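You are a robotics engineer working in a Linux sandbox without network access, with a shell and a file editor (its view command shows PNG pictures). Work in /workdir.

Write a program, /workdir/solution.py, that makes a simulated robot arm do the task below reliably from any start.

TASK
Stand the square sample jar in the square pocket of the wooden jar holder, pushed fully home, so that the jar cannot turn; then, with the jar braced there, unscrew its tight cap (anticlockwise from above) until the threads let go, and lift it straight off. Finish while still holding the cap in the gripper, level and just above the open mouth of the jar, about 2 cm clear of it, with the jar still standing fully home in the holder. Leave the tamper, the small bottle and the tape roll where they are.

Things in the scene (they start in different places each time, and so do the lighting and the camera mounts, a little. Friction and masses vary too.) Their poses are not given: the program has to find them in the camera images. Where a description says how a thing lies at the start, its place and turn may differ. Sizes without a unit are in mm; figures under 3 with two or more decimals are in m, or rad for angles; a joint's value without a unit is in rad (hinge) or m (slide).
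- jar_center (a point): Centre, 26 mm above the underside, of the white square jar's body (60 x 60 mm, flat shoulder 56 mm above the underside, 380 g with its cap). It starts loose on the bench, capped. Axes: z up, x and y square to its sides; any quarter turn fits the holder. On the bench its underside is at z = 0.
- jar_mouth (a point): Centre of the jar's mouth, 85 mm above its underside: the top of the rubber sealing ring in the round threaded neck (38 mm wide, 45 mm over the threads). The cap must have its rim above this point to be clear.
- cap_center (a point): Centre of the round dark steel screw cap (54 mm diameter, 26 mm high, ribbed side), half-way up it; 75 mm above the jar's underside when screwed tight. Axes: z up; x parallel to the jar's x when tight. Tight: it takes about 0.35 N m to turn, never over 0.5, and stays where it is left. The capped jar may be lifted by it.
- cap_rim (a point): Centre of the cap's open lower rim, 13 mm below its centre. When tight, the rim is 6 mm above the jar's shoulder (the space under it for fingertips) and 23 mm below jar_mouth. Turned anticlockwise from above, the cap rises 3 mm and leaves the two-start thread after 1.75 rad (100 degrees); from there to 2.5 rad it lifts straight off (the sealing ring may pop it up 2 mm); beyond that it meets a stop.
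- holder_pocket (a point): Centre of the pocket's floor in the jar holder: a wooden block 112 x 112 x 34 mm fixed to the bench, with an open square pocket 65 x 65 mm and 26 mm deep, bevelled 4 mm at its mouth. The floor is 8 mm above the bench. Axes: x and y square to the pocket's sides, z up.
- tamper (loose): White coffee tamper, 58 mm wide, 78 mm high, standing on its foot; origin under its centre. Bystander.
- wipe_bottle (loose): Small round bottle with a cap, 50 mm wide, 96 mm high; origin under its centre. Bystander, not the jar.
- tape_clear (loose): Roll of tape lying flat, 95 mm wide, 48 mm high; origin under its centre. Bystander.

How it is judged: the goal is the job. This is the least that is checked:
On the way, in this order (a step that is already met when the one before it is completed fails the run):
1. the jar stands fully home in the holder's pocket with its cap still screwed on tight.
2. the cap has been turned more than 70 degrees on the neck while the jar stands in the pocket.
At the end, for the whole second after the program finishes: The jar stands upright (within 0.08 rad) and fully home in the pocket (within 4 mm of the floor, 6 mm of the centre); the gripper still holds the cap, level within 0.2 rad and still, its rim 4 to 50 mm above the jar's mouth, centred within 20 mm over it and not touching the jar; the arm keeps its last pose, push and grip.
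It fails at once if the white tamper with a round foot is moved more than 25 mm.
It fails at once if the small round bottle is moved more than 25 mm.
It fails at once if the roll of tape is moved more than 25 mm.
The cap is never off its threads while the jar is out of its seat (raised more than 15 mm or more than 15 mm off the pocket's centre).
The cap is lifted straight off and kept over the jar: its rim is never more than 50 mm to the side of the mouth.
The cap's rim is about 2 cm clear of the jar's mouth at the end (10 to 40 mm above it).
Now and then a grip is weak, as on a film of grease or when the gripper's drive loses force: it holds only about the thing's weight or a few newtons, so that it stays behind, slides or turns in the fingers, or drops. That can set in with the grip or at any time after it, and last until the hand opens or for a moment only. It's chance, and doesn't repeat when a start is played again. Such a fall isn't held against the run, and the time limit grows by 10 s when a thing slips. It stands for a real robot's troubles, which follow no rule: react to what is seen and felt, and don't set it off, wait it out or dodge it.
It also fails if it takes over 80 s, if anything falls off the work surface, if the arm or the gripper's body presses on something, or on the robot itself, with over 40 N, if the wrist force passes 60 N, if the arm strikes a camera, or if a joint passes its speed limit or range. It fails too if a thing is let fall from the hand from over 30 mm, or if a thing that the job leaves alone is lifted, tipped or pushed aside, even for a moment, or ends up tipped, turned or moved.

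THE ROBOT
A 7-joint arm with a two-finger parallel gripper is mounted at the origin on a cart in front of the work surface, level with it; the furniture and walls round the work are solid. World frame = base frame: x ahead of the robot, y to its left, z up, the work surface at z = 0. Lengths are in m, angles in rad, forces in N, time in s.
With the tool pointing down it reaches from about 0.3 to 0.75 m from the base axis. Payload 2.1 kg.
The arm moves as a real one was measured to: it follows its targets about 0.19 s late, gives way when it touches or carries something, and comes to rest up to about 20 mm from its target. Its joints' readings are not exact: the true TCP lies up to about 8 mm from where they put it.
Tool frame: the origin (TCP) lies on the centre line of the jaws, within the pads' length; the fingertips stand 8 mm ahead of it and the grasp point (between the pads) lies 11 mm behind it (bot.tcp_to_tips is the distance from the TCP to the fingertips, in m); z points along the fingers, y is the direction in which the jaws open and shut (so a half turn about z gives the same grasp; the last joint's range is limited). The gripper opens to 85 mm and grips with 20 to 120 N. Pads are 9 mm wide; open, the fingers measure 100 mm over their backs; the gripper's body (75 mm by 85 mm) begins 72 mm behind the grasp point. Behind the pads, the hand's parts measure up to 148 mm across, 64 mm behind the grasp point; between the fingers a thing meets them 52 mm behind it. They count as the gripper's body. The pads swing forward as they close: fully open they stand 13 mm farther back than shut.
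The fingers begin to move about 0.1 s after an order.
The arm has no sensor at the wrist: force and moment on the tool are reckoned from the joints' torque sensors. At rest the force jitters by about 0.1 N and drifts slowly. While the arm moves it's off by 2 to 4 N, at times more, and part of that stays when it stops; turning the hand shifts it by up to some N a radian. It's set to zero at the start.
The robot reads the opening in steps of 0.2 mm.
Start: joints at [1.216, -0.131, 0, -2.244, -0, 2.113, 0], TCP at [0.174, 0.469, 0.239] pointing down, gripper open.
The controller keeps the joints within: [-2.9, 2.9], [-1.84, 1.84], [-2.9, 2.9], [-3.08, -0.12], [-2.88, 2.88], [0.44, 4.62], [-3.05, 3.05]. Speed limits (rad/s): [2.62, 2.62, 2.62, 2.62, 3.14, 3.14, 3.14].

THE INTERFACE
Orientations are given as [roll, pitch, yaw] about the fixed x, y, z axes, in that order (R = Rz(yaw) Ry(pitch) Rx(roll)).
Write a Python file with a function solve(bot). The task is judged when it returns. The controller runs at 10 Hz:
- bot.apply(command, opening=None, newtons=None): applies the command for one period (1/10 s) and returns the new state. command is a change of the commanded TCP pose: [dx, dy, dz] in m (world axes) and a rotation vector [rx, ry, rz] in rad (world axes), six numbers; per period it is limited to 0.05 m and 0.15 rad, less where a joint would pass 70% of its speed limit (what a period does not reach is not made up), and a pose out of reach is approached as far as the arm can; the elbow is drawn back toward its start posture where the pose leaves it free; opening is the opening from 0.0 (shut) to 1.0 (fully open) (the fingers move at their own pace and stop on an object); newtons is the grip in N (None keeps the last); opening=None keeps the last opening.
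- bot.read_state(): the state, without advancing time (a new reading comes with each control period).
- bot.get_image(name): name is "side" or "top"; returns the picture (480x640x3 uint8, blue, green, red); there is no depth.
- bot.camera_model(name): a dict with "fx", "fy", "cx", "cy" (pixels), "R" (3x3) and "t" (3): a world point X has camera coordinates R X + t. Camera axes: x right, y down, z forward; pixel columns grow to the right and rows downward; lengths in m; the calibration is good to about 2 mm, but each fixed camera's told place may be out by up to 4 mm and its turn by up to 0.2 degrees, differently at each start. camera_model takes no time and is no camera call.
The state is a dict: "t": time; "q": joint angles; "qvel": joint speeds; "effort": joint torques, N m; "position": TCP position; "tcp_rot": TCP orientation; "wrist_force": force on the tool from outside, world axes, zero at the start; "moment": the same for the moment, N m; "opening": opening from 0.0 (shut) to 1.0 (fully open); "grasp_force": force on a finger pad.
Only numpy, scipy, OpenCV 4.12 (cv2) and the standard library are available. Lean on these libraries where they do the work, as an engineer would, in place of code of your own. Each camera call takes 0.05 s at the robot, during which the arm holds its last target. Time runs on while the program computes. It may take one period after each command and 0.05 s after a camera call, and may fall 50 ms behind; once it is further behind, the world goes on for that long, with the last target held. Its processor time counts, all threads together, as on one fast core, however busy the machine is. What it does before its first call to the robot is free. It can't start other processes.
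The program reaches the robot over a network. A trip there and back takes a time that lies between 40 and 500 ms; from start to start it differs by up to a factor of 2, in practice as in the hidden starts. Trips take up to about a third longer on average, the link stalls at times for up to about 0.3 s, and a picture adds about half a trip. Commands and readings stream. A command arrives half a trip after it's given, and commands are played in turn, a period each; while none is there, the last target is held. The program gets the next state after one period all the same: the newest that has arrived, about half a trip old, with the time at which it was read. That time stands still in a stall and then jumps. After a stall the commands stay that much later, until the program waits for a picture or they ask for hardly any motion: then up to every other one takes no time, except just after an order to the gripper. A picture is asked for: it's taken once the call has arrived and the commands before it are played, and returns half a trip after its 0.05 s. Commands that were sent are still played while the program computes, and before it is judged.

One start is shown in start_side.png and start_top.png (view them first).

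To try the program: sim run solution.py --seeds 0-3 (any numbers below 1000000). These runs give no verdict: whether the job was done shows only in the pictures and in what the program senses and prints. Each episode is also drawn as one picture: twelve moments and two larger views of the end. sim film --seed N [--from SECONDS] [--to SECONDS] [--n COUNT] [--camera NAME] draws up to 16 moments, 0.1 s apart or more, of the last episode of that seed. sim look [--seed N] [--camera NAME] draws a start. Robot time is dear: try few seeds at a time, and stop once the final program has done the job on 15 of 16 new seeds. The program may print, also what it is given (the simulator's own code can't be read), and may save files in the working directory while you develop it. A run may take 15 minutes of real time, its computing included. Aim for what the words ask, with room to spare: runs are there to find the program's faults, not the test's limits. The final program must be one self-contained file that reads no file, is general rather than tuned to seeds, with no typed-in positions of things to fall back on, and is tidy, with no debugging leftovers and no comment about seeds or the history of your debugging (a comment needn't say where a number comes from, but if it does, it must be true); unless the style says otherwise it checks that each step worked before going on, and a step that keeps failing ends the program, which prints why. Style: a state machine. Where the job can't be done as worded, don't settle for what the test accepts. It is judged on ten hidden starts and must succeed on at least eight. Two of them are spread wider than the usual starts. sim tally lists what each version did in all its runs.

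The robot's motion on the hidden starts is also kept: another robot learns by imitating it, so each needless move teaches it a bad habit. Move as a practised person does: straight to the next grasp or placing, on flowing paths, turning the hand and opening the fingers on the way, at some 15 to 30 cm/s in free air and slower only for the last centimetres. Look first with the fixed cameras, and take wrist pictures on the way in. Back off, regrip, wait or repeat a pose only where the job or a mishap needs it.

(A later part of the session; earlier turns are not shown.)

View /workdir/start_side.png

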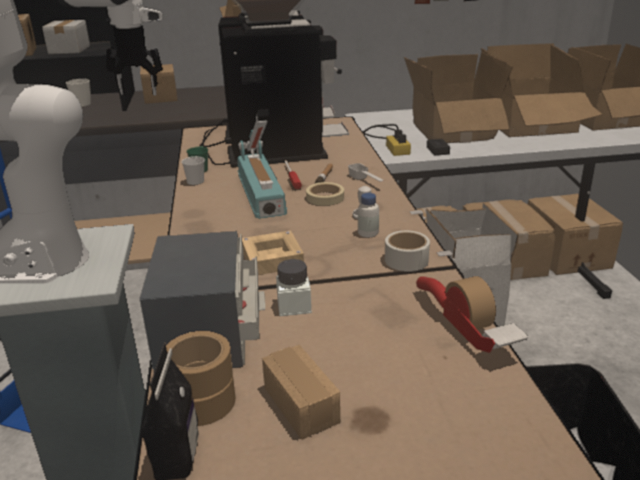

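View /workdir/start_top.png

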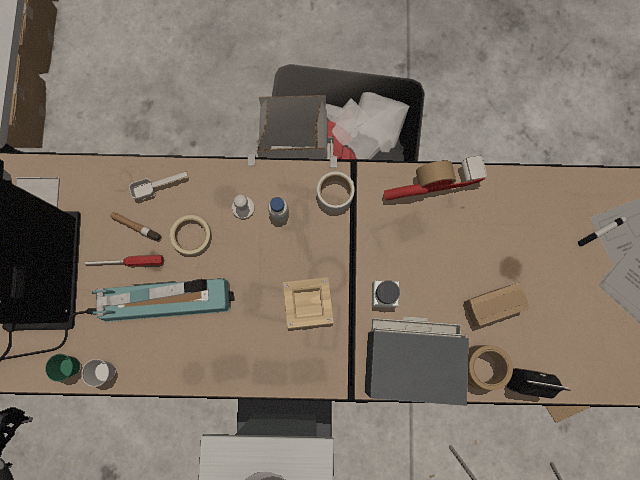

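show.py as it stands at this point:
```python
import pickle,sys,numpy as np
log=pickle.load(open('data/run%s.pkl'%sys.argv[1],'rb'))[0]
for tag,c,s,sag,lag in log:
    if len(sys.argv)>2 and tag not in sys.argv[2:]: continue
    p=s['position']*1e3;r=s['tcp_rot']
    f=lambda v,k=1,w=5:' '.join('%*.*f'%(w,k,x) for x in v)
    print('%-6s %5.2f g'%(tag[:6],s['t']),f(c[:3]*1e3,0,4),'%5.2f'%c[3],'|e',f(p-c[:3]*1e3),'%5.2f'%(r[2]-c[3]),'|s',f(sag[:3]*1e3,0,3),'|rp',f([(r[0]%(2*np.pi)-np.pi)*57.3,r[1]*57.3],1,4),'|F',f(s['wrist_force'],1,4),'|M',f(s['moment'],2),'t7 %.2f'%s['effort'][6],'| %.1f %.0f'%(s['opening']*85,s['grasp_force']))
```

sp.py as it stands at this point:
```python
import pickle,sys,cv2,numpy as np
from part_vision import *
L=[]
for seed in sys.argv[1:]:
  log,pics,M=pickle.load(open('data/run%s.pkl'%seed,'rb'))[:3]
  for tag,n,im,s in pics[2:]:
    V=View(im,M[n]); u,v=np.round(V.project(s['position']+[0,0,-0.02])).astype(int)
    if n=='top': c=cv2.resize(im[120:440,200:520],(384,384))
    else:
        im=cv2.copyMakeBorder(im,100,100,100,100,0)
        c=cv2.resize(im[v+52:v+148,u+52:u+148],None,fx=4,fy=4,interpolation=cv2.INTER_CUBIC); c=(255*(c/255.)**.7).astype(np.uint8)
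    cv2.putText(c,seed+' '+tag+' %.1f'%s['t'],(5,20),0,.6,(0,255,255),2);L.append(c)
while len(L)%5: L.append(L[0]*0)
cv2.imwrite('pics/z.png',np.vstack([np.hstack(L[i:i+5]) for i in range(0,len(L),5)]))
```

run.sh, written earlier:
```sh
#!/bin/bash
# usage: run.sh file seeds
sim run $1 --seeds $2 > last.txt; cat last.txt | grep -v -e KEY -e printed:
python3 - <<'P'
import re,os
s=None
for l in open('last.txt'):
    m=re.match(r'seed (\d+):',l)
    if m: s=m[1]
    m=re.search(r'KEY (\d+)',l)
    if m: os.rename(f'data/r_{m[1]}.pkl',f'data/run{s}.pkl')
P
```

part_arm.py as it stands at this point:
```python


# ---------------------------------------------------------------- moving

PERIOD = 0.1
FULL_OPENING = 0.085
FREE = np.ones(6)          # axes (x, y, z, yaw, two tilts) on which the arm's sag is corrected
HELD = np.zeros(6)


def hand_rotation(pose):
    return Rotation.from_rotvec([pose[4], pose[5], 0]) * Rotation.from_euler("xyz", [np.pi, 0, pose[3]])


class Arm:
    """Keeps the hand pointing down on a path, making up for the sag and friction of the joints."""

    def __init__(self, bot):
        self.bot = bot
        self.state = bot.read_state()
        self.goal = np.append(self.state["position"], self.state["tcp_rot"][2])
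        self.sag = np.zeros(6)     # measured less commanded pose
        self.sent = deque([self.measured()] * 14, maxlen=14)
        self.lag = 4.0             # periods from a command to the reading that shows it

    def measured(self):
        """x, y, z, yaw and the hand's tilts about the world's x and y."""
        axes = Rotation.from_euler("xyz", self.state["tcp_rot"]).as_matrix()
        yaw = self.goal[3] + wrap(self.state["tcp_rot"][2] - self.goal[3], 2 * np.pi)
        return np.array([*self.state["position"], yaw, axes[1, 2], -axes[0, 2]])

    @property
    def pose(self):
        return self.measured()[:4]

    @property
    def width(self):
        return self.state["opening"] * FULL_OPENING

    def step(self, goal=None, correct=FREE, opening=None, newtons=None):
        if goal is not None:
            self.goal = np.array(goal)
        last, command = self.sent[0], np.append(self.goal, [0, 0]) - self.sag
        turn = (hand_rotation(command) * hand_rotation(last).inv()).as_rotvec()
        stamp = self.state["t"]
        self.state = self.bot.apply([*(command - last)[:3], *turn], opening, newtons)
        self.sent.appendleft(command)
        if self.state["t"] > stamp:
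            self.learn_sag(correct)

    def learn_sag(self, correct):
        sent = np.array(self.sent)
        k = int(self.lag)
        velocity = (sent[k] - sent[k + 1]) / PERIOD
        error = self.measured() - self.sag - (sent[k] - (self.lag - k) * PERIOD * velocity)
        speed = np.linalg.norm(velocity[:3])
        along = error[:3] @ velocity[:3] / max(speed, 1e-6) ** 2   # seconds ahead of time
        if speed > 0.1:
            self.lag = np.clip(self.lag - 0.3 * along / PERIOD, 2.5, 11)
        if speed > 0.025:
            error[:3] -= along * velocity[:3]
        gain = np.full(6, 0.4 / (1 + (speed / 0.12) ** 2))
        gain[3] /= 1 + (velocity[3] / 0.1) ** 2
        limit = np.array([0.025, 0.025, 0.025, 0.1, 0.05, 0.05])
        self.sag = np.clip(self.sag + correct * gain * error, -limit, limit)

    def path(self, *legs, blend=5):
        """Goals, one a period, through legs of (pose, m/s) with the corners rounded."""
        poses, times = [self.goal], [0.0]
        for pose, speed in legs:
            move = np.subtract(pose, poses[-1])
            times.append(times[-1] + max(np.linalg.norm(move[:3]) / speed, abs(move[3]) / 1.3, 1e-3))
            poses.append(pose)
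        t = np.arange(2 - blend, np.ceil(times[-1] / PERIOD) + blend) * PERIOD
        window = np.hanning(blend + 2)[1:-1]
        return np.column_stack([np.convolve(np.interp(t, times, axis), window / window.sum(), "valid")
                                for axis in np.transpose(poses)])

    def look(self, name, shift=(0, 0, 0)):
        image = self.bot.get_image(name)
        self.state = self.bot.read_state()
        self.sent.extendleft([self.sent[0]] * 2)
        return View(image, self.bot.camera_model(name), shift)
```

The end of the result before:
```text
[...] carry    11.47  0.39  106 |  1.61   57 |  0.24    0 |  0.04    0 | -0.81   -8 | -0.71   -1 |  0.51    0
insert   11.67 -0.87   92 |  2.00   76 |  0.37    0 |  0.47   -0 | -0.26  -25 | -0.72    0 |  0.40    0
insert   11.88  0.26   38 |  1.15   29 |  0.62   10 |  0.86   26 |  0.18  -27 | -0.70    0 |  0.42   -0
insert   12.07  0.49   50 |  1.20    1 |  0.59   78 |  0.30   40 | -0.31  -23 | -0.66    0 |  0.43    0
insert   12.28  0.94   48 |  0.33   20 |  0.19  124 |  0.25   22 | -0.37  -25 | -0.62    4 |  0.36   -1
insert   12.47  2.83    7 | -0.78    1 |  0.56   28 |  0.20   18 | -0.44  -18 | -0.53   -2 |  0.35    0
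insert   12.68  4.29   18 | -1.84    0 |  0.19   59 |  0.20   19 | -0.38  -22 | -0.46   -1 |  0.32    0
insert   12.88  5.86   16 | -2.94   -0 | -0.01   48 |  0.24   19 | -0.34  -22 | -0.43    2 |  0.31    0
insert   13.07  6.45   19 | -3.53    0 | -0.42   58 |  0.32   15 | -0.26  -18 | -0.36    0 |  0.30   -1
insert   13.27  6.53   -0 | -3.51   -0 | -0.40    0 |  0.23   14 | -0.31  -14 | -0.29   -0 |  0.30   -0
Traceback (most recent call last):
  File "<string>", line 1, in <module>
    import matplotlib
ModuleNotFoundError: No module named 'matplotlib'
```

```bash
cd /workdir; cat > part_arm.py <<'E'


# ---------------------------------------------------------------- moving

PERIOD = 0.1
FULL_OPENING = 0.085

# The arm's links (modified Denavit-Hartenberg: a, d, alpha), and how it yields: springs at the
# joints and at the flange, dry friction, and the torque that its own gravity model misses.
LINKS = ((0, 0.333, 0), (0, 0, -QUARTER), (0, 0.316, QUARTER), (0.0825, 0, QUARTER),
         (-0.0825, 0.384, -QUARTER), (0, 0, QUARTER), (0.088, 0.107, QUARTER))
JOINT_SPRINGS = np.diag([40, 30, 50, 25, 35, 25, 10])
FLANGE_SPRINGS = np.diag([400, 400, 400, 15, 15, 15])
FRICTION = np.array([0, 1.15, 0, 0.9, 0, 0.55, 0])
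DROOP = np.array([0, -1.25, 0, 0.6, 0, 0, 0])


def jacobians(q, tcp):
    """Of the TCP and of the flange; the rows are x, y, z, yaw and the tilts about x and y."""
    rotation, point, axes, origins = np.eye(3), np.zeros(3), [], []
    for (a, d, alpha), angle in zip(LINKS, q):
        point = point + a * rotation[:, 0]
        rotation = rotation @ Rotation.from_euler("XZ", [alpha, angle]).as_matrix()
        point = point + d * rotation[:, 2]
        axes.append(rotation[:, 2])
        origins.append(point)
    axes, origins = np.array(axes), np.array(origins)
    return [np.vstack([np.cross(axes, p - origins).T, axes.T[[2, 0, 1]]]) for p in (tcp, point)]


def hand_rotation(pose):
    return Rotation.from_rotvec([pose[4], pose[5], 0]) * Rotation.from_euler("xyz", [np.pi, 0, pose[3]])


class Arm:
    """Keeps the hand pointing down on a path, making up for the joints' give and friction."""

    def __init__(self, bot):
        self.bot = bot
        self.state = bot.read_state()
        self.goal = np.append(self.state["position"], self.state["tcp_rot"][2])
        self.lift = 0.0              # upward force that the hand is to exert, N
        self.lean = np.zeros(7)      # which way each joint is leant on against its friction, -1 to 1
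        self.sag = np.zeros(6)       # the error of pose that the model does not explain
        self.lag = 4.0               # periods from a command to the reading that shows it
        self.command = self.measured() + self.model()[2] @ DROOP
        self.sent = deque([np.append(self.measured(), self.goal)] * 14, maxlen=14)

    def measured(self):
        """x, y, z, yaw and the hand's tilts about the world's x and y."""
        axes = Rotation.from_euler("xyz", self.state["tcp_rot"]).as_matrix()
        yaw = self.goal[3] + wrap(self.state["tcp_rot"][2] - self.goal[3], 2 * np.pi)
        return np.array([*self.state["position"], yaw, axes[1, 2], -axes[0, 2]])

    @property
    def pose(self):
        return self.measured()[:4]

    @property
    def width(self):
        return self.state["opening"] * FULL_OPENING

    @property
    def force(self):
        return self.state["wrist_force"]

    def model(self):
        """The Jacobian, the joints' stiffness, and the change of target that gives a unit of torque."""
        jacobian, flange = jacobians(self.state["q"], self.state["position"])
        stiffness = JOINT_SPRINGS + flange.T @ FLANGE_SPRINGS @ flange
        return jacobian, stiffness, jacobian @ np.linalg.inv(stiffness)

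    def step(self, goal=None, touching=False, opening=None, newtons=None):
        """One period toward a goal. While touching something, errors are the contact's and are let be."""
        if goal is not None:
            self.goal = np.array(goal)
        jacobian, stiffness, give = self.model()
        inverse = np.linalg.pinv(jacobian)
        wanted = np.append(self.goal, [0, 0])
        error = wanted - self.measured()
        if touching:
            error = np.append(self.goal - self.sent[0][6:], [0, 0]) * 4
        to_go = inverse @ error
        self.lean = np.clip(self.lean + np.clip((to_go - to_go.clip(-0.001, 0.001)) / 0.004, -0.7, 0.7), -1, 1)
        unloaded = wanted - self.sag + give @ (FRICTION * self.lean)
        command = unloaded + give @ (DROOP + self.lift * jacobian[2])
        turn = (hand_rotation(command) * hand_rotation(self.command).inv()).as_rotvec()
        stamp = self.state["t"]
        self.state = self.bot.apply([*(command - self.command)[:3], *turn], opening, newtons)
        self.command = command
        self.sent.appendleft(np.append(unloaded, self.goal))
        if not touching and self.state["t"] > stamp:
            self.learn(stiffness @ inverse, give)

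    def learn(self, to_torque, give):
        """Compare the reading with the command that it answers, and update the lag and the sag."""
        k = int(self.lag)
        change = self.sent[k] - self.sent[k + 1]
        error = self.measured() - self.sag - (self.sent[k] - (self.lag - k) * change)[:6]
        sliding = abs(self.state["qvel"]) > 0.005
        error += give @ np.where(sliding, FRICTION * np.sign(self.state["qvel"]),
                                 np.clip(-to_torque @ error, -FRICTION, FRICTION))
        velocity, spin = change[6:9] / PERIOD, change[9] / PERIOD
        speed = np.linalg.norm(velocity)
        if speed > 0.025:
            early = error[:3] @ velocity / speed ** 2
            error[:3] -= early * velocity
            if speed > 0.1:
                self.lag = np.clip(self.lag - 0.3 * early / PERIOD, 2.5, 11)
        error[3] /= 1 + (spin / 0.1) ** 2
        limit = np.array([0.02, 0.02, 0.02, 0.1, 0.05, 0.05])
        self.sag = np.clip(self.sag + 0.3 * error / (1 + (speed / 0.1) ** 2), -limit, limit)

    def path(self, *legs, blend=5):
        """Goals, one a period, through legs of (pose, m/s) with the corners rounded."""
        poses, times = [self.goal], [0.0]
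        for pose, speed in legs:
            move = np.subtract(pose, poses[-1])
            times.append(times[-1] + max(np.linalg.norm(move[:3]) / speed, abs(move[3]) / 1.3, 1e-3))
            poses.append(pose)
        t = np.arange(2 - blend, np.ceil(times[-1] / PERIOD) + blend) * PERIOD
        window = np.hanning(blend + 2)[1:-1]
        return np.column_stack([np.convolve(np.interp(t, times, axis), window / window.sum(), "valid")
                                for axis in np.transpose(poses)])

    def look(self, name, shift=(0, 0, 0)):
        image = self.bot.get_image(name)
        self.state = self.bot.read_state()
        self.sent.extendleft([self.sent[0]] * 2)
        return View(image, self.bot.camera_model(name), shift)
E
cat > part_exp.py <<'E'
def up(pose,dz): return pose+np.array([0,0,dz,0])
def solve(bot):
    np.set_printoptions(suppress=True,precision=4)
    a=Arm(bot); T=bot.mark
    top=a.look('top'); side=a.look('side')
    h,q=find_holder(top); j,qj=find_jar(top)
    js,qs=fit(side,jar_edges,j,XZ,(6,4,2.5,1.5)); shift=(js-j)[:3]
    clear=clearance_map(top,j,h)
    print(h,j,shift,q,qj,qs)
    sight=j[:2]-side.eye[:2]
    g=np.array([j[0],j[1],0.070,-np.arctan2(sight[0],sight[1])])
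    T('reach',a)
    back=(a.goal-g)*[1,1,0,0]; back*=0.06/np.linalg.norm(back)
    for p in a.path((up(g+back,0.105),0.28),(up(g,0.07),0.2),(up(g,0.035),0.08),blend=6): a.step(p)
    side=a.look('side',shift); off,c=find_finger(side,a.state); print('finger',off,c,'lag',a.lag,a.state['qvel'])
    g[:3]-=off
    T('descend',a)
    for p in a.path((up(g,0.024),0.05),(g,0.06),blend=3): a.step(p)
    T('settle',a)
    for i in range(15):
        e=a.pose-g
        if abs(e[0]*np.cos(g[3])+e[1]*np.sin(g[3]))<0.0015 and abs(e[2])<0.005: break
        a.step()
    T('grip',a)
    for i in range(6): a.step(touching=True,opening=0,newtons=80)
    side=a.look('side',shift)
    def body_edges(view,pose): return jar_edges(view,pose)[:1]
    j2,q2=fit(side,body_edges,j,XY_YAW,(4,2.5,1.5)); print('moved',j2-j,q2,'width',a.width,a.state['grasp_force'])
    held=a.pose; f0=a.state['wrist_force'][2]
    turn=wrap(h[3]-j2[3]+0.3,QUARTER)-0.3
    seat=held+[h[0]-j2[0],h[1]-j2[1],0.008,turn]
    way=way_round(clear,j2[:2],h[:2])
    legs=[(up(held,0.04),0.15)]
    for s,xy in zip(np.linspace(0,1,len(way))[1:],way[1:]):
        legs.append((held+[*(xy-j2[:2]),0.05+0.004*min(1,3*s),turn*s],0.25 if s<0.9 else 0.12))
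    legs.append((up(seat,0.040),0.04))
    T('carry',a)
    for k,p in enumerate(a.path(*legs)[:-3]):
        a.lift=min(3.7,a.lift+1.5)
        a.step(p,k<6)
    T('insert',a)
    for k in range(60):
        e=np.linalg.norm((a.pose-seat)[:2])
        v=0.001 if e>0.0025 and a.goal[2]<seat[2]+0.033 and a.pose[2]>seat[2]+0.028 and k<15 else 0.004
        goal=np.r_[seat[:2],max(a.goal[2]-v,seat[2]-0.002),seat[3]]
        if goal[2]<seat[2]+0.003: a.lift=max(-5,a.lift-2.5)
        a.step(goal,a.pose[2]<seat[2]+0.028)
        if a.state['wrist_force'][2]>3 and k>0 and abs(a.pose[2]-z)<0.0007: break
        z=a.pose[2]
    print('seat err',a.pose-seat)
    if a.pose[2]-seat[2]>0.006: a.look('side');return
    T('turn',a); z0=a.pose[2]
    for p in a.path((a.goal+[0,0,0,2.25],0.1)): a.step(p,True)
    for i in range(2): a.step(touching=True)
    T('off',a)
    for p in a.path((np.r_[a.pose[:2],z0+0.044,a.goal[3]],0.06)): 
        a.lift=min(0.8,a.lift+2)
        a.step(p,a.pose[2]<z0+0.025)
    for i in range(6): a.step()
    a.look('side')
E
cat part_vision.py part_arm.py part_exp.py part_log.py > e2.py; ./run.sh e2.py 5-6; python3 show.py 5 | tail -n +36
```

```text
seed 5: ran (12.36 s, 0.1 s of it while the program computed)
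  peaks (forces smoothed over 0.04 s; joint_speed as a share of its limit): {'wrist_N': 24.84, 'joint_speed': 0.29}
    [ 0.6215 -0.0652  0.      1.3552] [ 0.5085 -0.3896  0.      1.2985] [-0.0003  0.      0.0013] 0.975 1.0 0.7407407407407407
    finger [-0.0015  0.0008  0.0012] 0.68247235 lag 3.7473295595488008 [-0.1181 -0.001   0.1077  0.0165 -0.0005  0.0006 -0.0067]
    moved [ 0.0004 -0.0005  0.      0.0144] 0.7666666666666667 width 0.05140310304449649 86.55001006792628
    seat err [ 0.0015 -0.0013  0.024   0.0014]
seed 6: ran (11.37 s, 0.1 s of it while the program computed)
  peaks (forces smoothed over 0.04 s; joint_speed as a share of its limit): {'wrist_N': 6.23, 'joint_speed': 0.31}
    [ 0.6157 -0.1068  0.      1.4463] [ 0.6059 -0.2801  0.      0.2145] [0.0009 0.     0.0025] 0.9583333333333334 1.0 0.7850467289719626
    finger [-0.0003  0.0004  0.0006] 0.57402265 lag 5.055822331123811 [-0.0929  0.0005  0.0926  0.0082 -0.0006  0.016   0.0006]
    moved [ 0.0004 -0.0006  0.      0.0275] 0.9 width 0.05156733021077284 86.79593821444541
    seat err [-0.0022 -0.0011  0.0247  0.004 ]
seed 5 drawn, picture: /workdir/pics/film_25_5.png
seed 6 drawn, picture: /workdir/pics/film_25_6.png
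2 run
reach   4.18 g  502 -373  149 -0.08 |e -28.1  66.8  31.0  0.04 |s   1  -1  -1 |rp -0.6 -1.7 |F  2.2 -1.5  0.4 |M -0.32 -0.63 -0.23 t7 -0.66 | 85.1 0
reach   4.28 g  506 -383  139 -0.08 |e -23.4  54.3  34.8  0.02 |s   0  -2  -0 |rp -1.0 -1.7 |F  1.5 -1.5  0.9 |M -0.25 -0.41 -0.13 t7 -0.60 | 85.1 0
reach   4.38 g  508 -388  131 -0.08 |e -17.9  38.4  34.5  0.00 |s   0  -2  -0 |rp -1.3 -1.2 |F  2.9 -1.8  2.5 |M -0.01 -0.65 -0.32 t7 -0.72 | 85.1 0
reach   4.48 g  508 -389  123 -0.08 |e -13.2  25.0  32.4 -0.00 |s  -0  -2  -0 |rp -1.3 -0.5 |F  3.5  0.2  1.8 |M  0.55 -0.90 -0.65 t7 -1.08 | 85.1 0
reach   4.58 g  509 -390  116 -0.08 |e  -9.0  14.0  28.5 -0.01 |s  -0  -2  -0 |rp -1.3  0.1 |F  4.2 -3.0  2.0 |M -0.38 -1.04 -0.40 t7 -0.81 | 85.1 0
reach   4.67 g  509 -390  110 -0.08 |e  -6.3   7.2  23.8 -0.01 |s  -1  -2  -1 |rp -1.2  0.5 |F  4.5 -2.3  1.3 |M -0.26 -1.17 -0.51 t7 -0.90 | 85.1 0
reach   4.78 g  509 -390  107 -0.08 |e  -4.8   3.9  16.1 -0.01 |s  -1  -1  -1 |rp -0.9  1.1 |F  4.7 -2.5  0.3 |M -0.52 -1.45 -0.58 t7 -1.06 | 85.1 0
reach   4.88 g  509 -390  105 -0.08 |e  -4.2   3.9   9.9 -0.01 |s  -2  -1  -1 |rp -0.6  1.4 |F  3.0 -2.2  0.0 |M -0.49 -0.95 -0.31 t7 -0.74 | 85.1 0
reach   4.98 g  509 -390  105 -0.08 |e  -2.1   3.8   3.7 -0.00 |s  -1  -1  -1 |rp -0.5  1.3 |F  2.3 -1.5  0.7 |M -0.25 -0.65 -0.22 t7 -0.63 | 85.1 0
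descen  5.38 g  509 -390  104 -0.08 |e   1.7   2.8  -2.5 -0.01 |s  -1  -1  -1 |rp  0.2  0.4 |F  3.7 -0.6  1.4 |M  0.09 -1.00 -0.59 t7 -1.01 | 85.1 0
descen  5.48 g  509 -390  100 -0.08 |e   1.4   2.5   1.6 -0.01 |s  -1   1  -1 |rp  0.2  0.3 |F  3.7 -1.4  0.7 |M -0.22 -1.13 -0.55 t7 -0.96 | 85.1 0
descen  5.58 g  510 -390   95 -0.08 |e   1.2   3.0   6.7 -0.01 |s  -1   2  -1 |rp  0.3  0.3 |F  4.1 -1.5  0.5 |M -0.40 -1.22 -0.55 t7 -0.95 | 85.1 0
descen  5.67 g  510 -390   89 -0.08 |e   1.7   3.9  11.6 -0.01 |s  -1   2  -1 |rp  0.4  0.1 |F  3.9 -2.3 -0.0 |M -0.66 -1.23 -0.46 t7 -0.90 | 85.1 0
descen  5.78 g  510 -390   84 -0.08 |e   2.6   3.8  16.3 -0.01 |s  -0   3  -1 |rp  0.5 -0.1 |F  4.2 -2.5  1.4 |M -0.55 -1.16 -0.46 t7 -0.84 | 85.1 0
descen  5.88 g  510 -390   78 -0.08 |e   2.6   2.8  19.1 -0.00 |s  -0   3  -1 |rp  0.5 -0.2 |F  3.7 -1.8  2.0 |M -0.25 -0.99 -0.47 t7 -0.79 | 85.1 0
descen  5.98 g  510 -390   72 -0.08 |e   2.1   1.7  18.8 -0.00 |s   0   3  -1 |rp  0.4 -0.2 |F  4.1 -1.0  1.7 |M  0.01 -1.15 -0.65 t7 -0.96 | 85.1 0
descen  6.08 g  510 -390   70 -0.08 |e   1.6   0.9  15.1 -0.00 |s   0   3  -1 |rp  0.3 -0.2 |F  4.7 -1.3  0.6 |M -0.27 -1.40 -0.69 t7 -0.94 | 85.1 0
descen  6.18 g  510 -390   69 -0.08 |e   1.4   0.4   8.9  0.00 |s   0   3  -1 |rp  0.3 -0.1 |F  3.0 -2.1  0.7 |M -0.42 -0.83 -0.31 t7 -0.46 | 85.1 0
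settle  6.28 g  510 -390   69 -0.08 |e   1.1   0.1   2.7  0.00 |s   1   3  -1 |rp  0.2 -0.1 |F  3.2 -1.8 -0.3 |M -0.54 -1.02 -0.37 t7 -0.51 | 85.1 0
grip    6.38 g  510 -390   69 -0.08 |e   0.7  -0.1  -1.8  0.01 |s   1   3  -1 |rp  0.2  0.0 |F  3.5 -1.5  0.4 |M -0.27 -1.00 -0.46 t7 -0.46 | 85.1 0
grip    6.48 g  510 -390   69 -0.08 |e   0.5  -0.3  -4.1  0.01 |s   1   3  -1 |rp  0.2  0.1 |F  3.8 -0.3  0.5 |M  0.07 -1.11 -0.63 t7 -0.51 | 85.1 0
grip    6.58 g  510 -390   69 -0.08 |e   0.5  -0.5  -4.6  0.01 |s   1   3  -1 |rp  0.2  0.1 |F  3.9 -0.3  0.9 |M  0.08 -1.09 -0.62 t7 -0.38 | 82.6 0
grip    6.68 g  510 -390   69 -0.08 |e   0.4  -0.8  -5.1  0.02 |s   1   3  -1 |rp  0.2  0.1 |F  4.2 -0.9  0.6 |M -0.13 -1.23 -0.64 t7 -0.35 | 66.7 0
grip    6.78 g  510 -390   69 -0.08 |e   0.9  -4.7  -3.3  0.02 |s   1   3  -1 |rp -0.3 -0.2 |F  2.8  1.8  8.6 |M  0.76 -0.91 -0.64 t7 -0.34 | 52.4 55
grip    6.88 g  510 -390   69 -0.08 |e   1.2  -4.3  -3.0  0.02 |s   1   3  -1 |rp -0.2 -0.3 |F  2.7 -1.7  3.6 |M -0.70 -0.73 -0.53 t7 -0.07 | 51.4 86
carry   7.28 g  510 -391   70 -0.08 |e   1.0  -4.2  -4.3  0.02 |s   1   3  -1 |rp -0.2 -0.3 |F  3.1 -2.0  3.4 |M -0.73 -0.94 -0.46 t7 0.03 | 51.4 87
carry   7.38 g  510 -391   75 -0.07 |e   0.9  -3.7  -9.3  0.02 |s   1   3  -1 |rp -0.2 -0.3 |F  3.1 -1.9  3.6 |M -0.76 -0.93 -0.46 t7 -0.11 | 51.4 87
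carry   7.48 g  511 -391   85 -0.07 |e   0.3  -3.5 -19.0  0.01 |s   1   3  -1 |rp -0.3 -0.3 |F  3.2 -2.1  1.2 |M -0.79 -0.96 -0.45 t7 -0.04 | 51.4 86
carry   7.58 g  513 -388   97 -0.06 |e  -1.4  -6.7 -31.3  0.01 |s   1   3  -1 |rp -0.3 -0.3 |F  3.2 -2.0 -3.1 |M -0.67 -1.02 -0.42 t7 -0.08 | 51.4 85
carry   7.68 g  517 -378  108 -0.05 |e  -4.9 -16.3 -41.2  0.00 |s   1   3  -1 |rp -0.2 -0.3 |F  2.8 -2.0 -5.4 |M -0.65 -0.98 -0.29 t7 0.10 | 51.4 85
carry   7.78 g  523 -360  115 -0.05 |e -10.5 -32.8 -43.2  0.01 |s   1   3  -1 |rp  0.1 -0.2 |F  2.3 -1.5 -5.9 |M -0.52 -0.85 -0.28 t7 0.18 | 51.4 85
carry   7.88 g  531 -338  118 -0.04 |e -15.9 -53.0 -34.8  0.01 |s   1   3  -1 |rp  0.2 -0.2 |F  2.4 -2.6 -5.7 |M -0.85 -0.83 -0.20 t7 0.27 | 51.4 85
carry   7.98 g  539 -315  119 -0.04 |e -20.2 -70.6 -22.8  0.01 |s   1   4  -1 |rp  0.2 -0.3 |F  2.3 -2.3 -4.9 |M -0.65 -0.92 -0.37 t7 0.15 | 51.4 85
carry   8.07 g  547 -291  119 -0.04 |e -22.2 -83.6 -12.2  0.01 |s   1   4  -2 |rp  0.3 -0.5 |F  2.3 -2.7 -2.4 |M -0.43 -0.63 -0.29 t7 0.21 | 51.4 85
carry   8.18 g  555 -267  120 -0.04 |e -22.2 -88.6  -4.5  0.01 |s   2   4  -2 |rp  0.4 -0.7 |F  2.1 -3.4 -1.8 |M -0.56 -0.54 -0.16 t7 0.31 | 51.4 85
carry   8.28 g  563 -244  120 -0.03 |e -21.8 -84.8  -1.4  0.01 |s   2   4  -2 |rp  0.5 -0.6 |F  2.5 -2.7 -4.5 |M -0.92 -0.88 -0.16 t7 0.32 | 51.4 85
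carry   8.38 g  572 -220  120 -0.03 |e -22.7 -80.6  -1.3  0.01 |s   2   4  -2 |rp  0.7 -0.1 |F  3.7 -3.1 -5.2 |M -1.18 -1.23 -0.20 t7 0.18 | 51.4 85
carry   8.47 g  580 -196  120 -0.03 |e -24.4 -79.7  -1.8  0.01 |s   2   3  -2 |rp  0.7  0.2 |F  3.9 -0.5 -4.1 |M -0.27 -1.20 -0.54 t7 -0.07 | 51.4 85
carry   8.58 g  588 -173  120 -0.02 |e -24.1 -76.9  -2.4  0.01 |s   2   3  -2 |rp  0.5  0.2 |F  3.3 -1.1 -4.5 |M -0.49 -1.02 -0.34 t7 0.09 | 51.4 85
carry   8.68 g  596 -150  120 -0.02 |e -24.8 -76.3  -2.8  0.01 |s   3   3  -2 |rp  0.5  0.2 |F  3.5 -2.7 -3.7 |M -0.74 -0.98 -0.22 t7 0.18 | 51.4 85
carry   8.78 g  603 -130  120 -0.02 |e -24.9 -73.6  -2.8  0.01 |s   3   3  -2 |rp  0.4  0.2 |F  1.7 -2.8 -3.7 |M -0.80 -0.45  0.10 t7 0.62 | 51.4 85
carry   8.88 g  609 -113  120 -0.02 |e -23.6 -66.9  -2.6  0.01 |s   3   3  -2 |rp  0.4  0.2 |F  2.9 -2.7 -4.0 |M -0.85 -0.96 -0.16 t7 0.31 | 51.4 85
carry   8.98 g  613 -100  120 -0.01 |e -21.4 -56.9  -2.5  0.01 |s   3   3  -2 |rp  0.4  0.2 |F  3.4 -2.7 -3.8 |M -0.78 -1.02 -0.19 t7 0.20 | 51.4 85
carry   9.08 g  617  -88  120 -0.01 |e -19.7 -46.0  -2.2  0.01 |s   3   3  -2 |rp  0.4  0.2 |F  4.5 -0.3 -3.4 |M -0.09 -1.38 -0.64 t7 -0.23 | 51.4 85
carry   9.17 g  620  -79  119 -0.01 |e -19.5 -39.0  -1.5  0.01 |s   3   3  -2 |rp  0.4  0.2 |F  3.7 -0.5 -2.1 |M -0.03 -0.95 -0.41 t7 0.02 | 51.4 85
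carry   9.28 g  623  -73  117 -0.01 |e -17.7 -27.4   0.7  0.01 |s   3   3  -3 |rp  0.3  0.2 |F  3.0 -1.1 -2.3 |M -0.10 -0.72 -0.28 t7 0.17 | 51.4 85
carry   9.37 g  623  -70  115 -0.01 |e -15.4 -21.2   3.9  0.01 |s   2   3  -3 |rp  0.3 -0.0 |F  2.7 -2.4 -2.3 |M -0.59 -0.67 -0.10 t7 0.30 | 51.4 85
insert  9.48 g  624  -70  111 -0.01 |e  -9.7 -12.6   9.3  0.01 |s   2   3  -3 |rp  0.3 -0.4 |F  2.1 -2.3 -2.6 |M -0.56 -0.61 -0.06 t7 0.35 | 51.4 85
insert  9.58 g  624  -70  107 -0.01 |e  -5.3  -6.7  12.0  0.01 |s   2   4  -3 |rp  0.3 -0.4 |F  2.2 -1.9 -2.7 |M -0.46 -0.60 -0.08 t7 0.40 | 51.4 85
insert  9.68 g  624  -70  103 -0.01 |e  -2.9  -3.0  13.1  0.01 |s   1   4  -3 |rp  0.3 -0.3 |F  3.4 -1.2 -2.9 |M -0.28 -0.88 -0.30 t7 0.11 | 51.4 85
insert  9.78 g  624  -70  102 -0.01 |e  -2.2  -1.0   9.8  0.01 |s   1   4  -3 |rp  0.4 -0.0 |F  4.3 -1.1 -2.5 |M -0.07 -1.10 -0.51 t7 -0.09 | 51.4 85
insert  9.88 g  624  -70   98 -0.01 |e  -2.7  -0.8   9.7  0.01 |s   1   3  -3 |rp  0.4  0.3 |F  3.1 -1.2 -3.0 |M -0.17 -0.90 -0.42 t7 0.04 | 51.4 85
insert  9.98 g  624  -70   97 -0.01 |e  -3.0  -0.8   6.9  0.01 |s   1   3  -3 |rp  0.4  0.5 |F  3.8 -1.6 -3.9 |M -0.40 -1.20 -0.48 t7 0.05 | 51.4 85
insert 10.07 g  624  -70   96 -0.01 |e  -2.2  -0.9   5.2  0.01 |s   1   3  -3 |rp  0.4  0.4 |F  4.0 -1.8 -4.1 |M -0.49 -1.32 -0.50 t7 -0.04 | 51.4 85
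insert 10.18 g  624  -70   92 -0.01 |e  -1.2  -1.0   6.4  0.00 |s   0   3  -3 |rp  0.3  0.3 |F  4.4 -1.3 -0.5 |M -0.49 -1.24 -0.49 t7 -0.06 | 51.4 86
insert 10.28 g  624  -70   88 -0.01 |e  -0.5  -1.0  10.4  0.00 |s   0   3  -3 |rp  0.3  0.2 |F  3.8 -1.5 -1.4 |M -0.55 -1.13 -0.52 t7 -0.10 | 51.4 85
insert 10.38 g  624  -70   84 -0.01 |e  -0.5  -1.0  14.4  0.00 |s   0   3  -3 |rp  0.2  0.2 |F  3.8 -1.7 -1.4 |M -0.57 -1.13 -0.54 t7 -0.10 | 51.4 85
insert 10.47 g  624  -70   80 -0.01 |e  -0.1  -1.0  18.1  0.00 |s   0   3  -3 |rp  0.2  0.2 |F  3.6 -1.1  0.5 |M -0.42 -0.98 -0.58 t7 -0.11 | 51.4 86
insert 10.58 g  624  -70   76 -0.01 |e   0.8  -1.0  21.7  0.00 |s   0   3  -3 |rp  0.1 -0.0 |F  3.5 -1.4  2.2 |M -0.50 -0.94 -0.52 t7 -0.10 | 51.4 86
insert 10.68 g  624  -70   72 -0.01 |e   1.5  -1.3  25.3  0.00 |s   0   3  -3 |rp  0.1 -0.2 |F  3.5 -1.3  4.1 |M -0.34 -0.85 -0.51 t7 -0.09 | 51.4 87
```

```bash
cd /workdir; python3 show.py 6 | tail -n +42; python3 sp.py 5 6
```

View /workdir/pics/z.png

```text
reach   4.85 g  606 -280  105 -0.19 |e  -3.8   0.7  13.7 -0.01 |s  -2  -1  -1 |rp -1.0  0.8 |F  0.1 -2.7  0.2 |M -0.36 -0.02  0.32 t7 -0.05 | 85.1 0
descen  5.40 g  606 -280  104 -0.19 |e   3.1   3.5  -2.8 -0.01 |s  -2  -1  -1 |rp  0.4  0.2 |F -1.7 -3.1  0.7 |M -0.50  0.30  0.22 t7 -0.11 | 85.1 0
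descen  5.51 g  606 -280  100 -0.19 |e   3.3   3.1   1.4 -0.01 |s  -2   1  -1 |rp  0.4  0.2 |F -1.5 -3.2  1.1 |M -0.54  0.31  0.23 t7 -0.14 | 85.1 0
descen  5.60 g  606 -280   95 -0.19 |e   3.4   3.3   6.7 -0.01 |s  -2   2  -1 |rp  0.4  0.1 |F -1.3 -3.5  1.0 |M -0.60  0.26  0.32 t7 -0.04 | 85.1 0
descen  5.71 g  606 -280   89 -0.19 |e   3.7   4.0  11.8 -0.01 |s  -1   3  -1 |rp  0.5  0.1 |F -0.5 -3.2  0.8 |M -0.56  0.16  0.37 t7 0.09 | 85.1 0
descen  5.81 g  606 -280   83 -0.19 |e   3.7   3.6  17.0 -0.00 |s  -1   3  -1 |rp  0.5  0.1 |F -1.1 -3.2  1.2 |M -0.55  0.25  0.30 t7 0.05 | 85.1 0
descen  5.91 g  606 -280   77 -0.19 |e   3.0   2.6  20.9 -0.00 |s  -3   5  -1 |rp  0.4  0.0 |F  0.4 -2.9  1.0 |M -0.47 -0.00  0.41 t7 0.26 | 85.1 0
descen  6.01 g  606 -280   72 -0.19 |e   1.8   1.6  21.5  0.00 |s  -4   5  -2 |rp  0.3 -0.0 |F -0.4 -2.3  0.1 |M -0.28 -0.02  0.27 t7 0.24 | 85.1 0
descen  6.11 g  606 -280   70 -0.19 |e   1.3   0.5  17.7  0.00 |s  -3   4  -2 |rp  0.1  0.0 |F -0.3 -1.8  1.3 |M -0.35  0.11  0.24 t7 0.21 | 85.1 0
descen  6.21 g  606 -280   69 -0.19 |e   1.3  -0.5  10.9  0.01 |s  -2   3  -2 |rp  0.0  0.1 |F  1.4 -2.4  1.6 |M -0.51 -0.06  0.48 t7 0.55 | 85.1 0
settle  6.31 g  606 -280   69 -0.19 |e   1.4  -0.8   3.9  0.01 |s  -0   3  -2 |rp  0.0  0.1 |F  1.1 -1.7  0.7 |M -0.31 -0.07  0.34 t7 0.33 | 85.1 0
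grip    6.41 g  606 -280   69 -0.19 |e   1.4  -0.7  -1.3  0.01 |s   1   2  -2 |rp  0.0  0.2 |F -0.2 -2.5 -0.3 |M -0.36 -0.01  0.33 t7 0.47 | 85.1 0
grip    6.51 g  606 -280   69 -0.19 |e   1.4  -0.5  -4.1  0.01 |s   1   2  -2 |rp  0.1  0.2 |F -0.5 -2.8 -0.2 |M -0.40  0.06  0.31 t7 0.63 | 85.1 0
grip    6.61 g  606 -280   69 -0.19 |e   1.5  -0.5  -4.6  0.02 |s   1   2  -2 |rp  0.1  0.2 |F -0.3 -3.0 -0.0 |M -0.41 -0.00  0.34 t7 0.61 | 84.4 0
grip    6.71 g  606 -280   69 -0.19 |e   1.6  -0.8  -4.9  0.02 |s   1   2  -2 |rp  0.1  0.1 |F -0.4 -3.2 -0.4 |M -0.39 -0.02  0.36 t7 0.84 | 70.5 0
grip    6.81 g  606 -280   69 -0.19 |e   1.8  -2.6  -4.5  0.02 |s   1   2  -2 |rp -0.1  0.0 |F -1.0 -4.4  5.7 |M -1.07  0.32  0.24 t7 0.75 | 55.5 4
grip    6.91 g  606 -280   69 -0.19 |e   2.1  -3.2  -3.2  0.02 |s   1   2  -2 |rp -0.1 -0.1 |F  0.7 -2.3  2.3 |M -0.37 -0.43  0.36 t7 0.76 | 51.6 87
carry   7.34 g  606 -281   71 -0.19 |e   2.0  -3.1  -4.6  0.02 |s   1   2  -2 |rp -0.1 -0.1 |F -0.3 -2.5  2.3 |M -0.44  0.04  0.28 t7 0.65 | 51.6 87
carry   7.44 g  607 -281   76 -0.18 |e   1.8  -2.6  -9.5  0.02 |s   1   2  -2 |rp -0.1 -0.1 |F -0.3 -2.6  2.5 |M -0.47  0.04  0.28 t7 0.74 | 51.6 87
carry   7.54 g  607 -281   86 -0.18 |e   1.2  -2.5 -19.6  0.01 |s   1   2  -2 |rp -0.1 -0.1 |F  0.0 -2.8  1.2 |M -0.53 -0.02  0.30 t7 0.72 | 51.6 87
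carry   7.64 g  608 -278   99 -0.18 |e   0.4  -5.9 -32.7  0.02 |s   1   2  -2 |rp -0.2 -0.1 |F  0.2 -3.1 -2.5 |M -0.56 -0.09  0.35 t7 0.70 | 51.6 85
carry   7.74 g  609 -267  110 -0.20 |e  -0.2 -16.0 -43.4  0.04 |s   1   2  -2 |rp -0.1 -0.2 |F  0.5 -2.0 -5.4 |M -0.19 -0.18  0.32 t7 0.76 | 51.4 85
carry   7.83 g  610 -249  117 -0.24 |e  -0.9 -33.6 -46.9  0.08 |s   1   2  -2 |rp  0.1 -0.2 |F  0.7 -1.6 -6.5 |M -0.06 -0.28  0.27 t7 0.72 | 51.4 85
carry   7.94 g  611 -225  119 -0.29 |e  -1.8 -55.2 -39.6  0.13 |s   1   2  -2 |rp  0.2 -0.1 |F  0.5 -3.2 -4.3 |M -0.51 -0.03  0.38 t7 0.98 | 51.4 85
carry   8.04 g  613 -200  120 -0.34 |e  -1.8 -75.6 -27.0  0.17 |s   2   2  -2 |rp  0.3 -0.1 |F -0.9 -4.5 -5.1 |M -0.52  0.02  0.42 t7 1.01 | 51.4 85
carry   8.14 g  614 -176  120 -0.40 |e   0.4 -91.1 -13.6  0.19 |s   1   4  -2 |rp  0.4 -0.5 |F -1.0 -7.0 -3.3 |M -0.99  0.04  0.59 t7 1.13 | 51.4 85
carry   8.23 g  615 -153  120 -0.44 |e   1.7 -98.5  -5.0  0.20 |s   1   4  -2 |rp  0.5 -0.7 |F  1.3 -5.6 -3.2 |M -0.79 -0.23  0.67 t7 1.18 | 51.4 85
carry   8.34 g  616 -135  120 -0.48 |e   2.1 -90.4  -0.5  0.19 |s   2   4  -2 |rp  0.6 -0.4 |F -0.6 -3.3 -2.9 |M -0.52  0.08  0.30 t7 0.87 | 51.4 85
carry   8.44 g  617 -121  119 -0.51 |e   1.2 -74.9   0.4  0.17 |s   2   4  -2 |rp  0.5  0.2 |F  0.2 -3.4 -3.2 |M -0.58  0.02  0.58 t7 1.09 | 51.4 85
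carry   8.54 g  618 -114  118 -0.53 |e   0.8 -55.0   0.9  0.14 |s   2   4  -2 |rp  0.3  0.6 |F  0.7 -2.9 -3.4 |M -0.46 -0.05  0.62 t7 0.96 | 51.4 85
carry   8.64 g  618 -111  116 -0.53 |e   1.7 -35.3   1.7  0.10 |s   2   4  -2 |rp  0.1  0.5 |F  0.4 -1.5 -4.0 |M -0.21 -0.16  0.42 t7 0.79 | 51.4 85
insert  8.74 g  618 -110  112 -0.53 |e   1.9 -18.3   4.7  0.07 |s   2   4  -2 |rp  0.1  0.4 |F  0.6 -2.6 -2.9 |M -0.50  0.01  0.69 t7 1.05 | 51.4 85
insert  8.84 g  618 -110  108 -0.53 |e   1.2  -6.7   7.8  0.04 |s   3   4  -3 |rp  0.1  0.4 |F -0.4 -3.3 -3.1 |M -0.53  0.13  0.69 t7 1.01 | 51.4 85
insert  8.94 g  618 -110  104 -0.53 |e   0.2  -1.0  10.7  0.03 |s   3   4  -3 |rp  0.1  0.4 |F  0.3 -3.8 -3.5 |M -0.56 -0.02  0.77 t7 1.12 | 51.4 85
insert  9.03 g  618 -110  100 -0.53 |e  -0.6   0.0  13.1  0.02 |s   3   4  -3 |rp  0.1  0.3 |F  0.8 -3.3 -3.2 |M -0.52 -0.08  0.62 t7 0.97 | 51.4 85
insert  9.13 g  618 -110   96 -0.53 |e  -1.7  -0.0  14.6  0.02 |s   2   4  -3 |rp  0.1  0.3 |F  0.9 -3.9 -4.0 |M -0.54 -0.19  0.70 t7 1.14 | 51.4 85
insert  9.24 g  618 -110   92 -0.53 |e  -3.1  -0.0  15.7  0.02 |s   2   4  -3 |rp  0.1  0.2 |F  0.5 -5.2 -3.9 |M -0.77 -0.11  0.93 t7 1.38 | 51.4 85
insert  9.34 g  618 -110   91 -0.53 |e  -4.0  -0.2  13.7  0.01 |s   2   4  -3 |rp  0.1  0.1 |F  0.9 -5.9 -4.1 |M -0.83 -0.21  1.05 t7 1.53 | 51.4 85
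insert  9.44 g  618 -110   90 -0.53 |e  -3.9  -0.6  10.6  0.01 |s   2   3  -3 |rp  0.0  0.0 |F  1.5 -6.5 -4.0 |M -0.92 -0.30  1.19 t7 1.60 | 51.4 85
insert  9.54 g  618 -110   86 -0.53 |e  -2.3  -1.1  12.5  0.01 |s   1   3  -3 |rp  0.0 -0.2 |F -1.3 -5.5  4.1 |M -0.83  0.84  1.02 t7 1.38 | 51.6 88
insert  9.63 g  618 -110   82 -0.53 |e  -2.2  -1.1  16.6  0.00 |s   1   3  -3 |rp -0.0 -0.3 |F  0.1 -5.7  4.5 |M -0.87  0.45  1.07 t7 1.51 | 51.6 88
```

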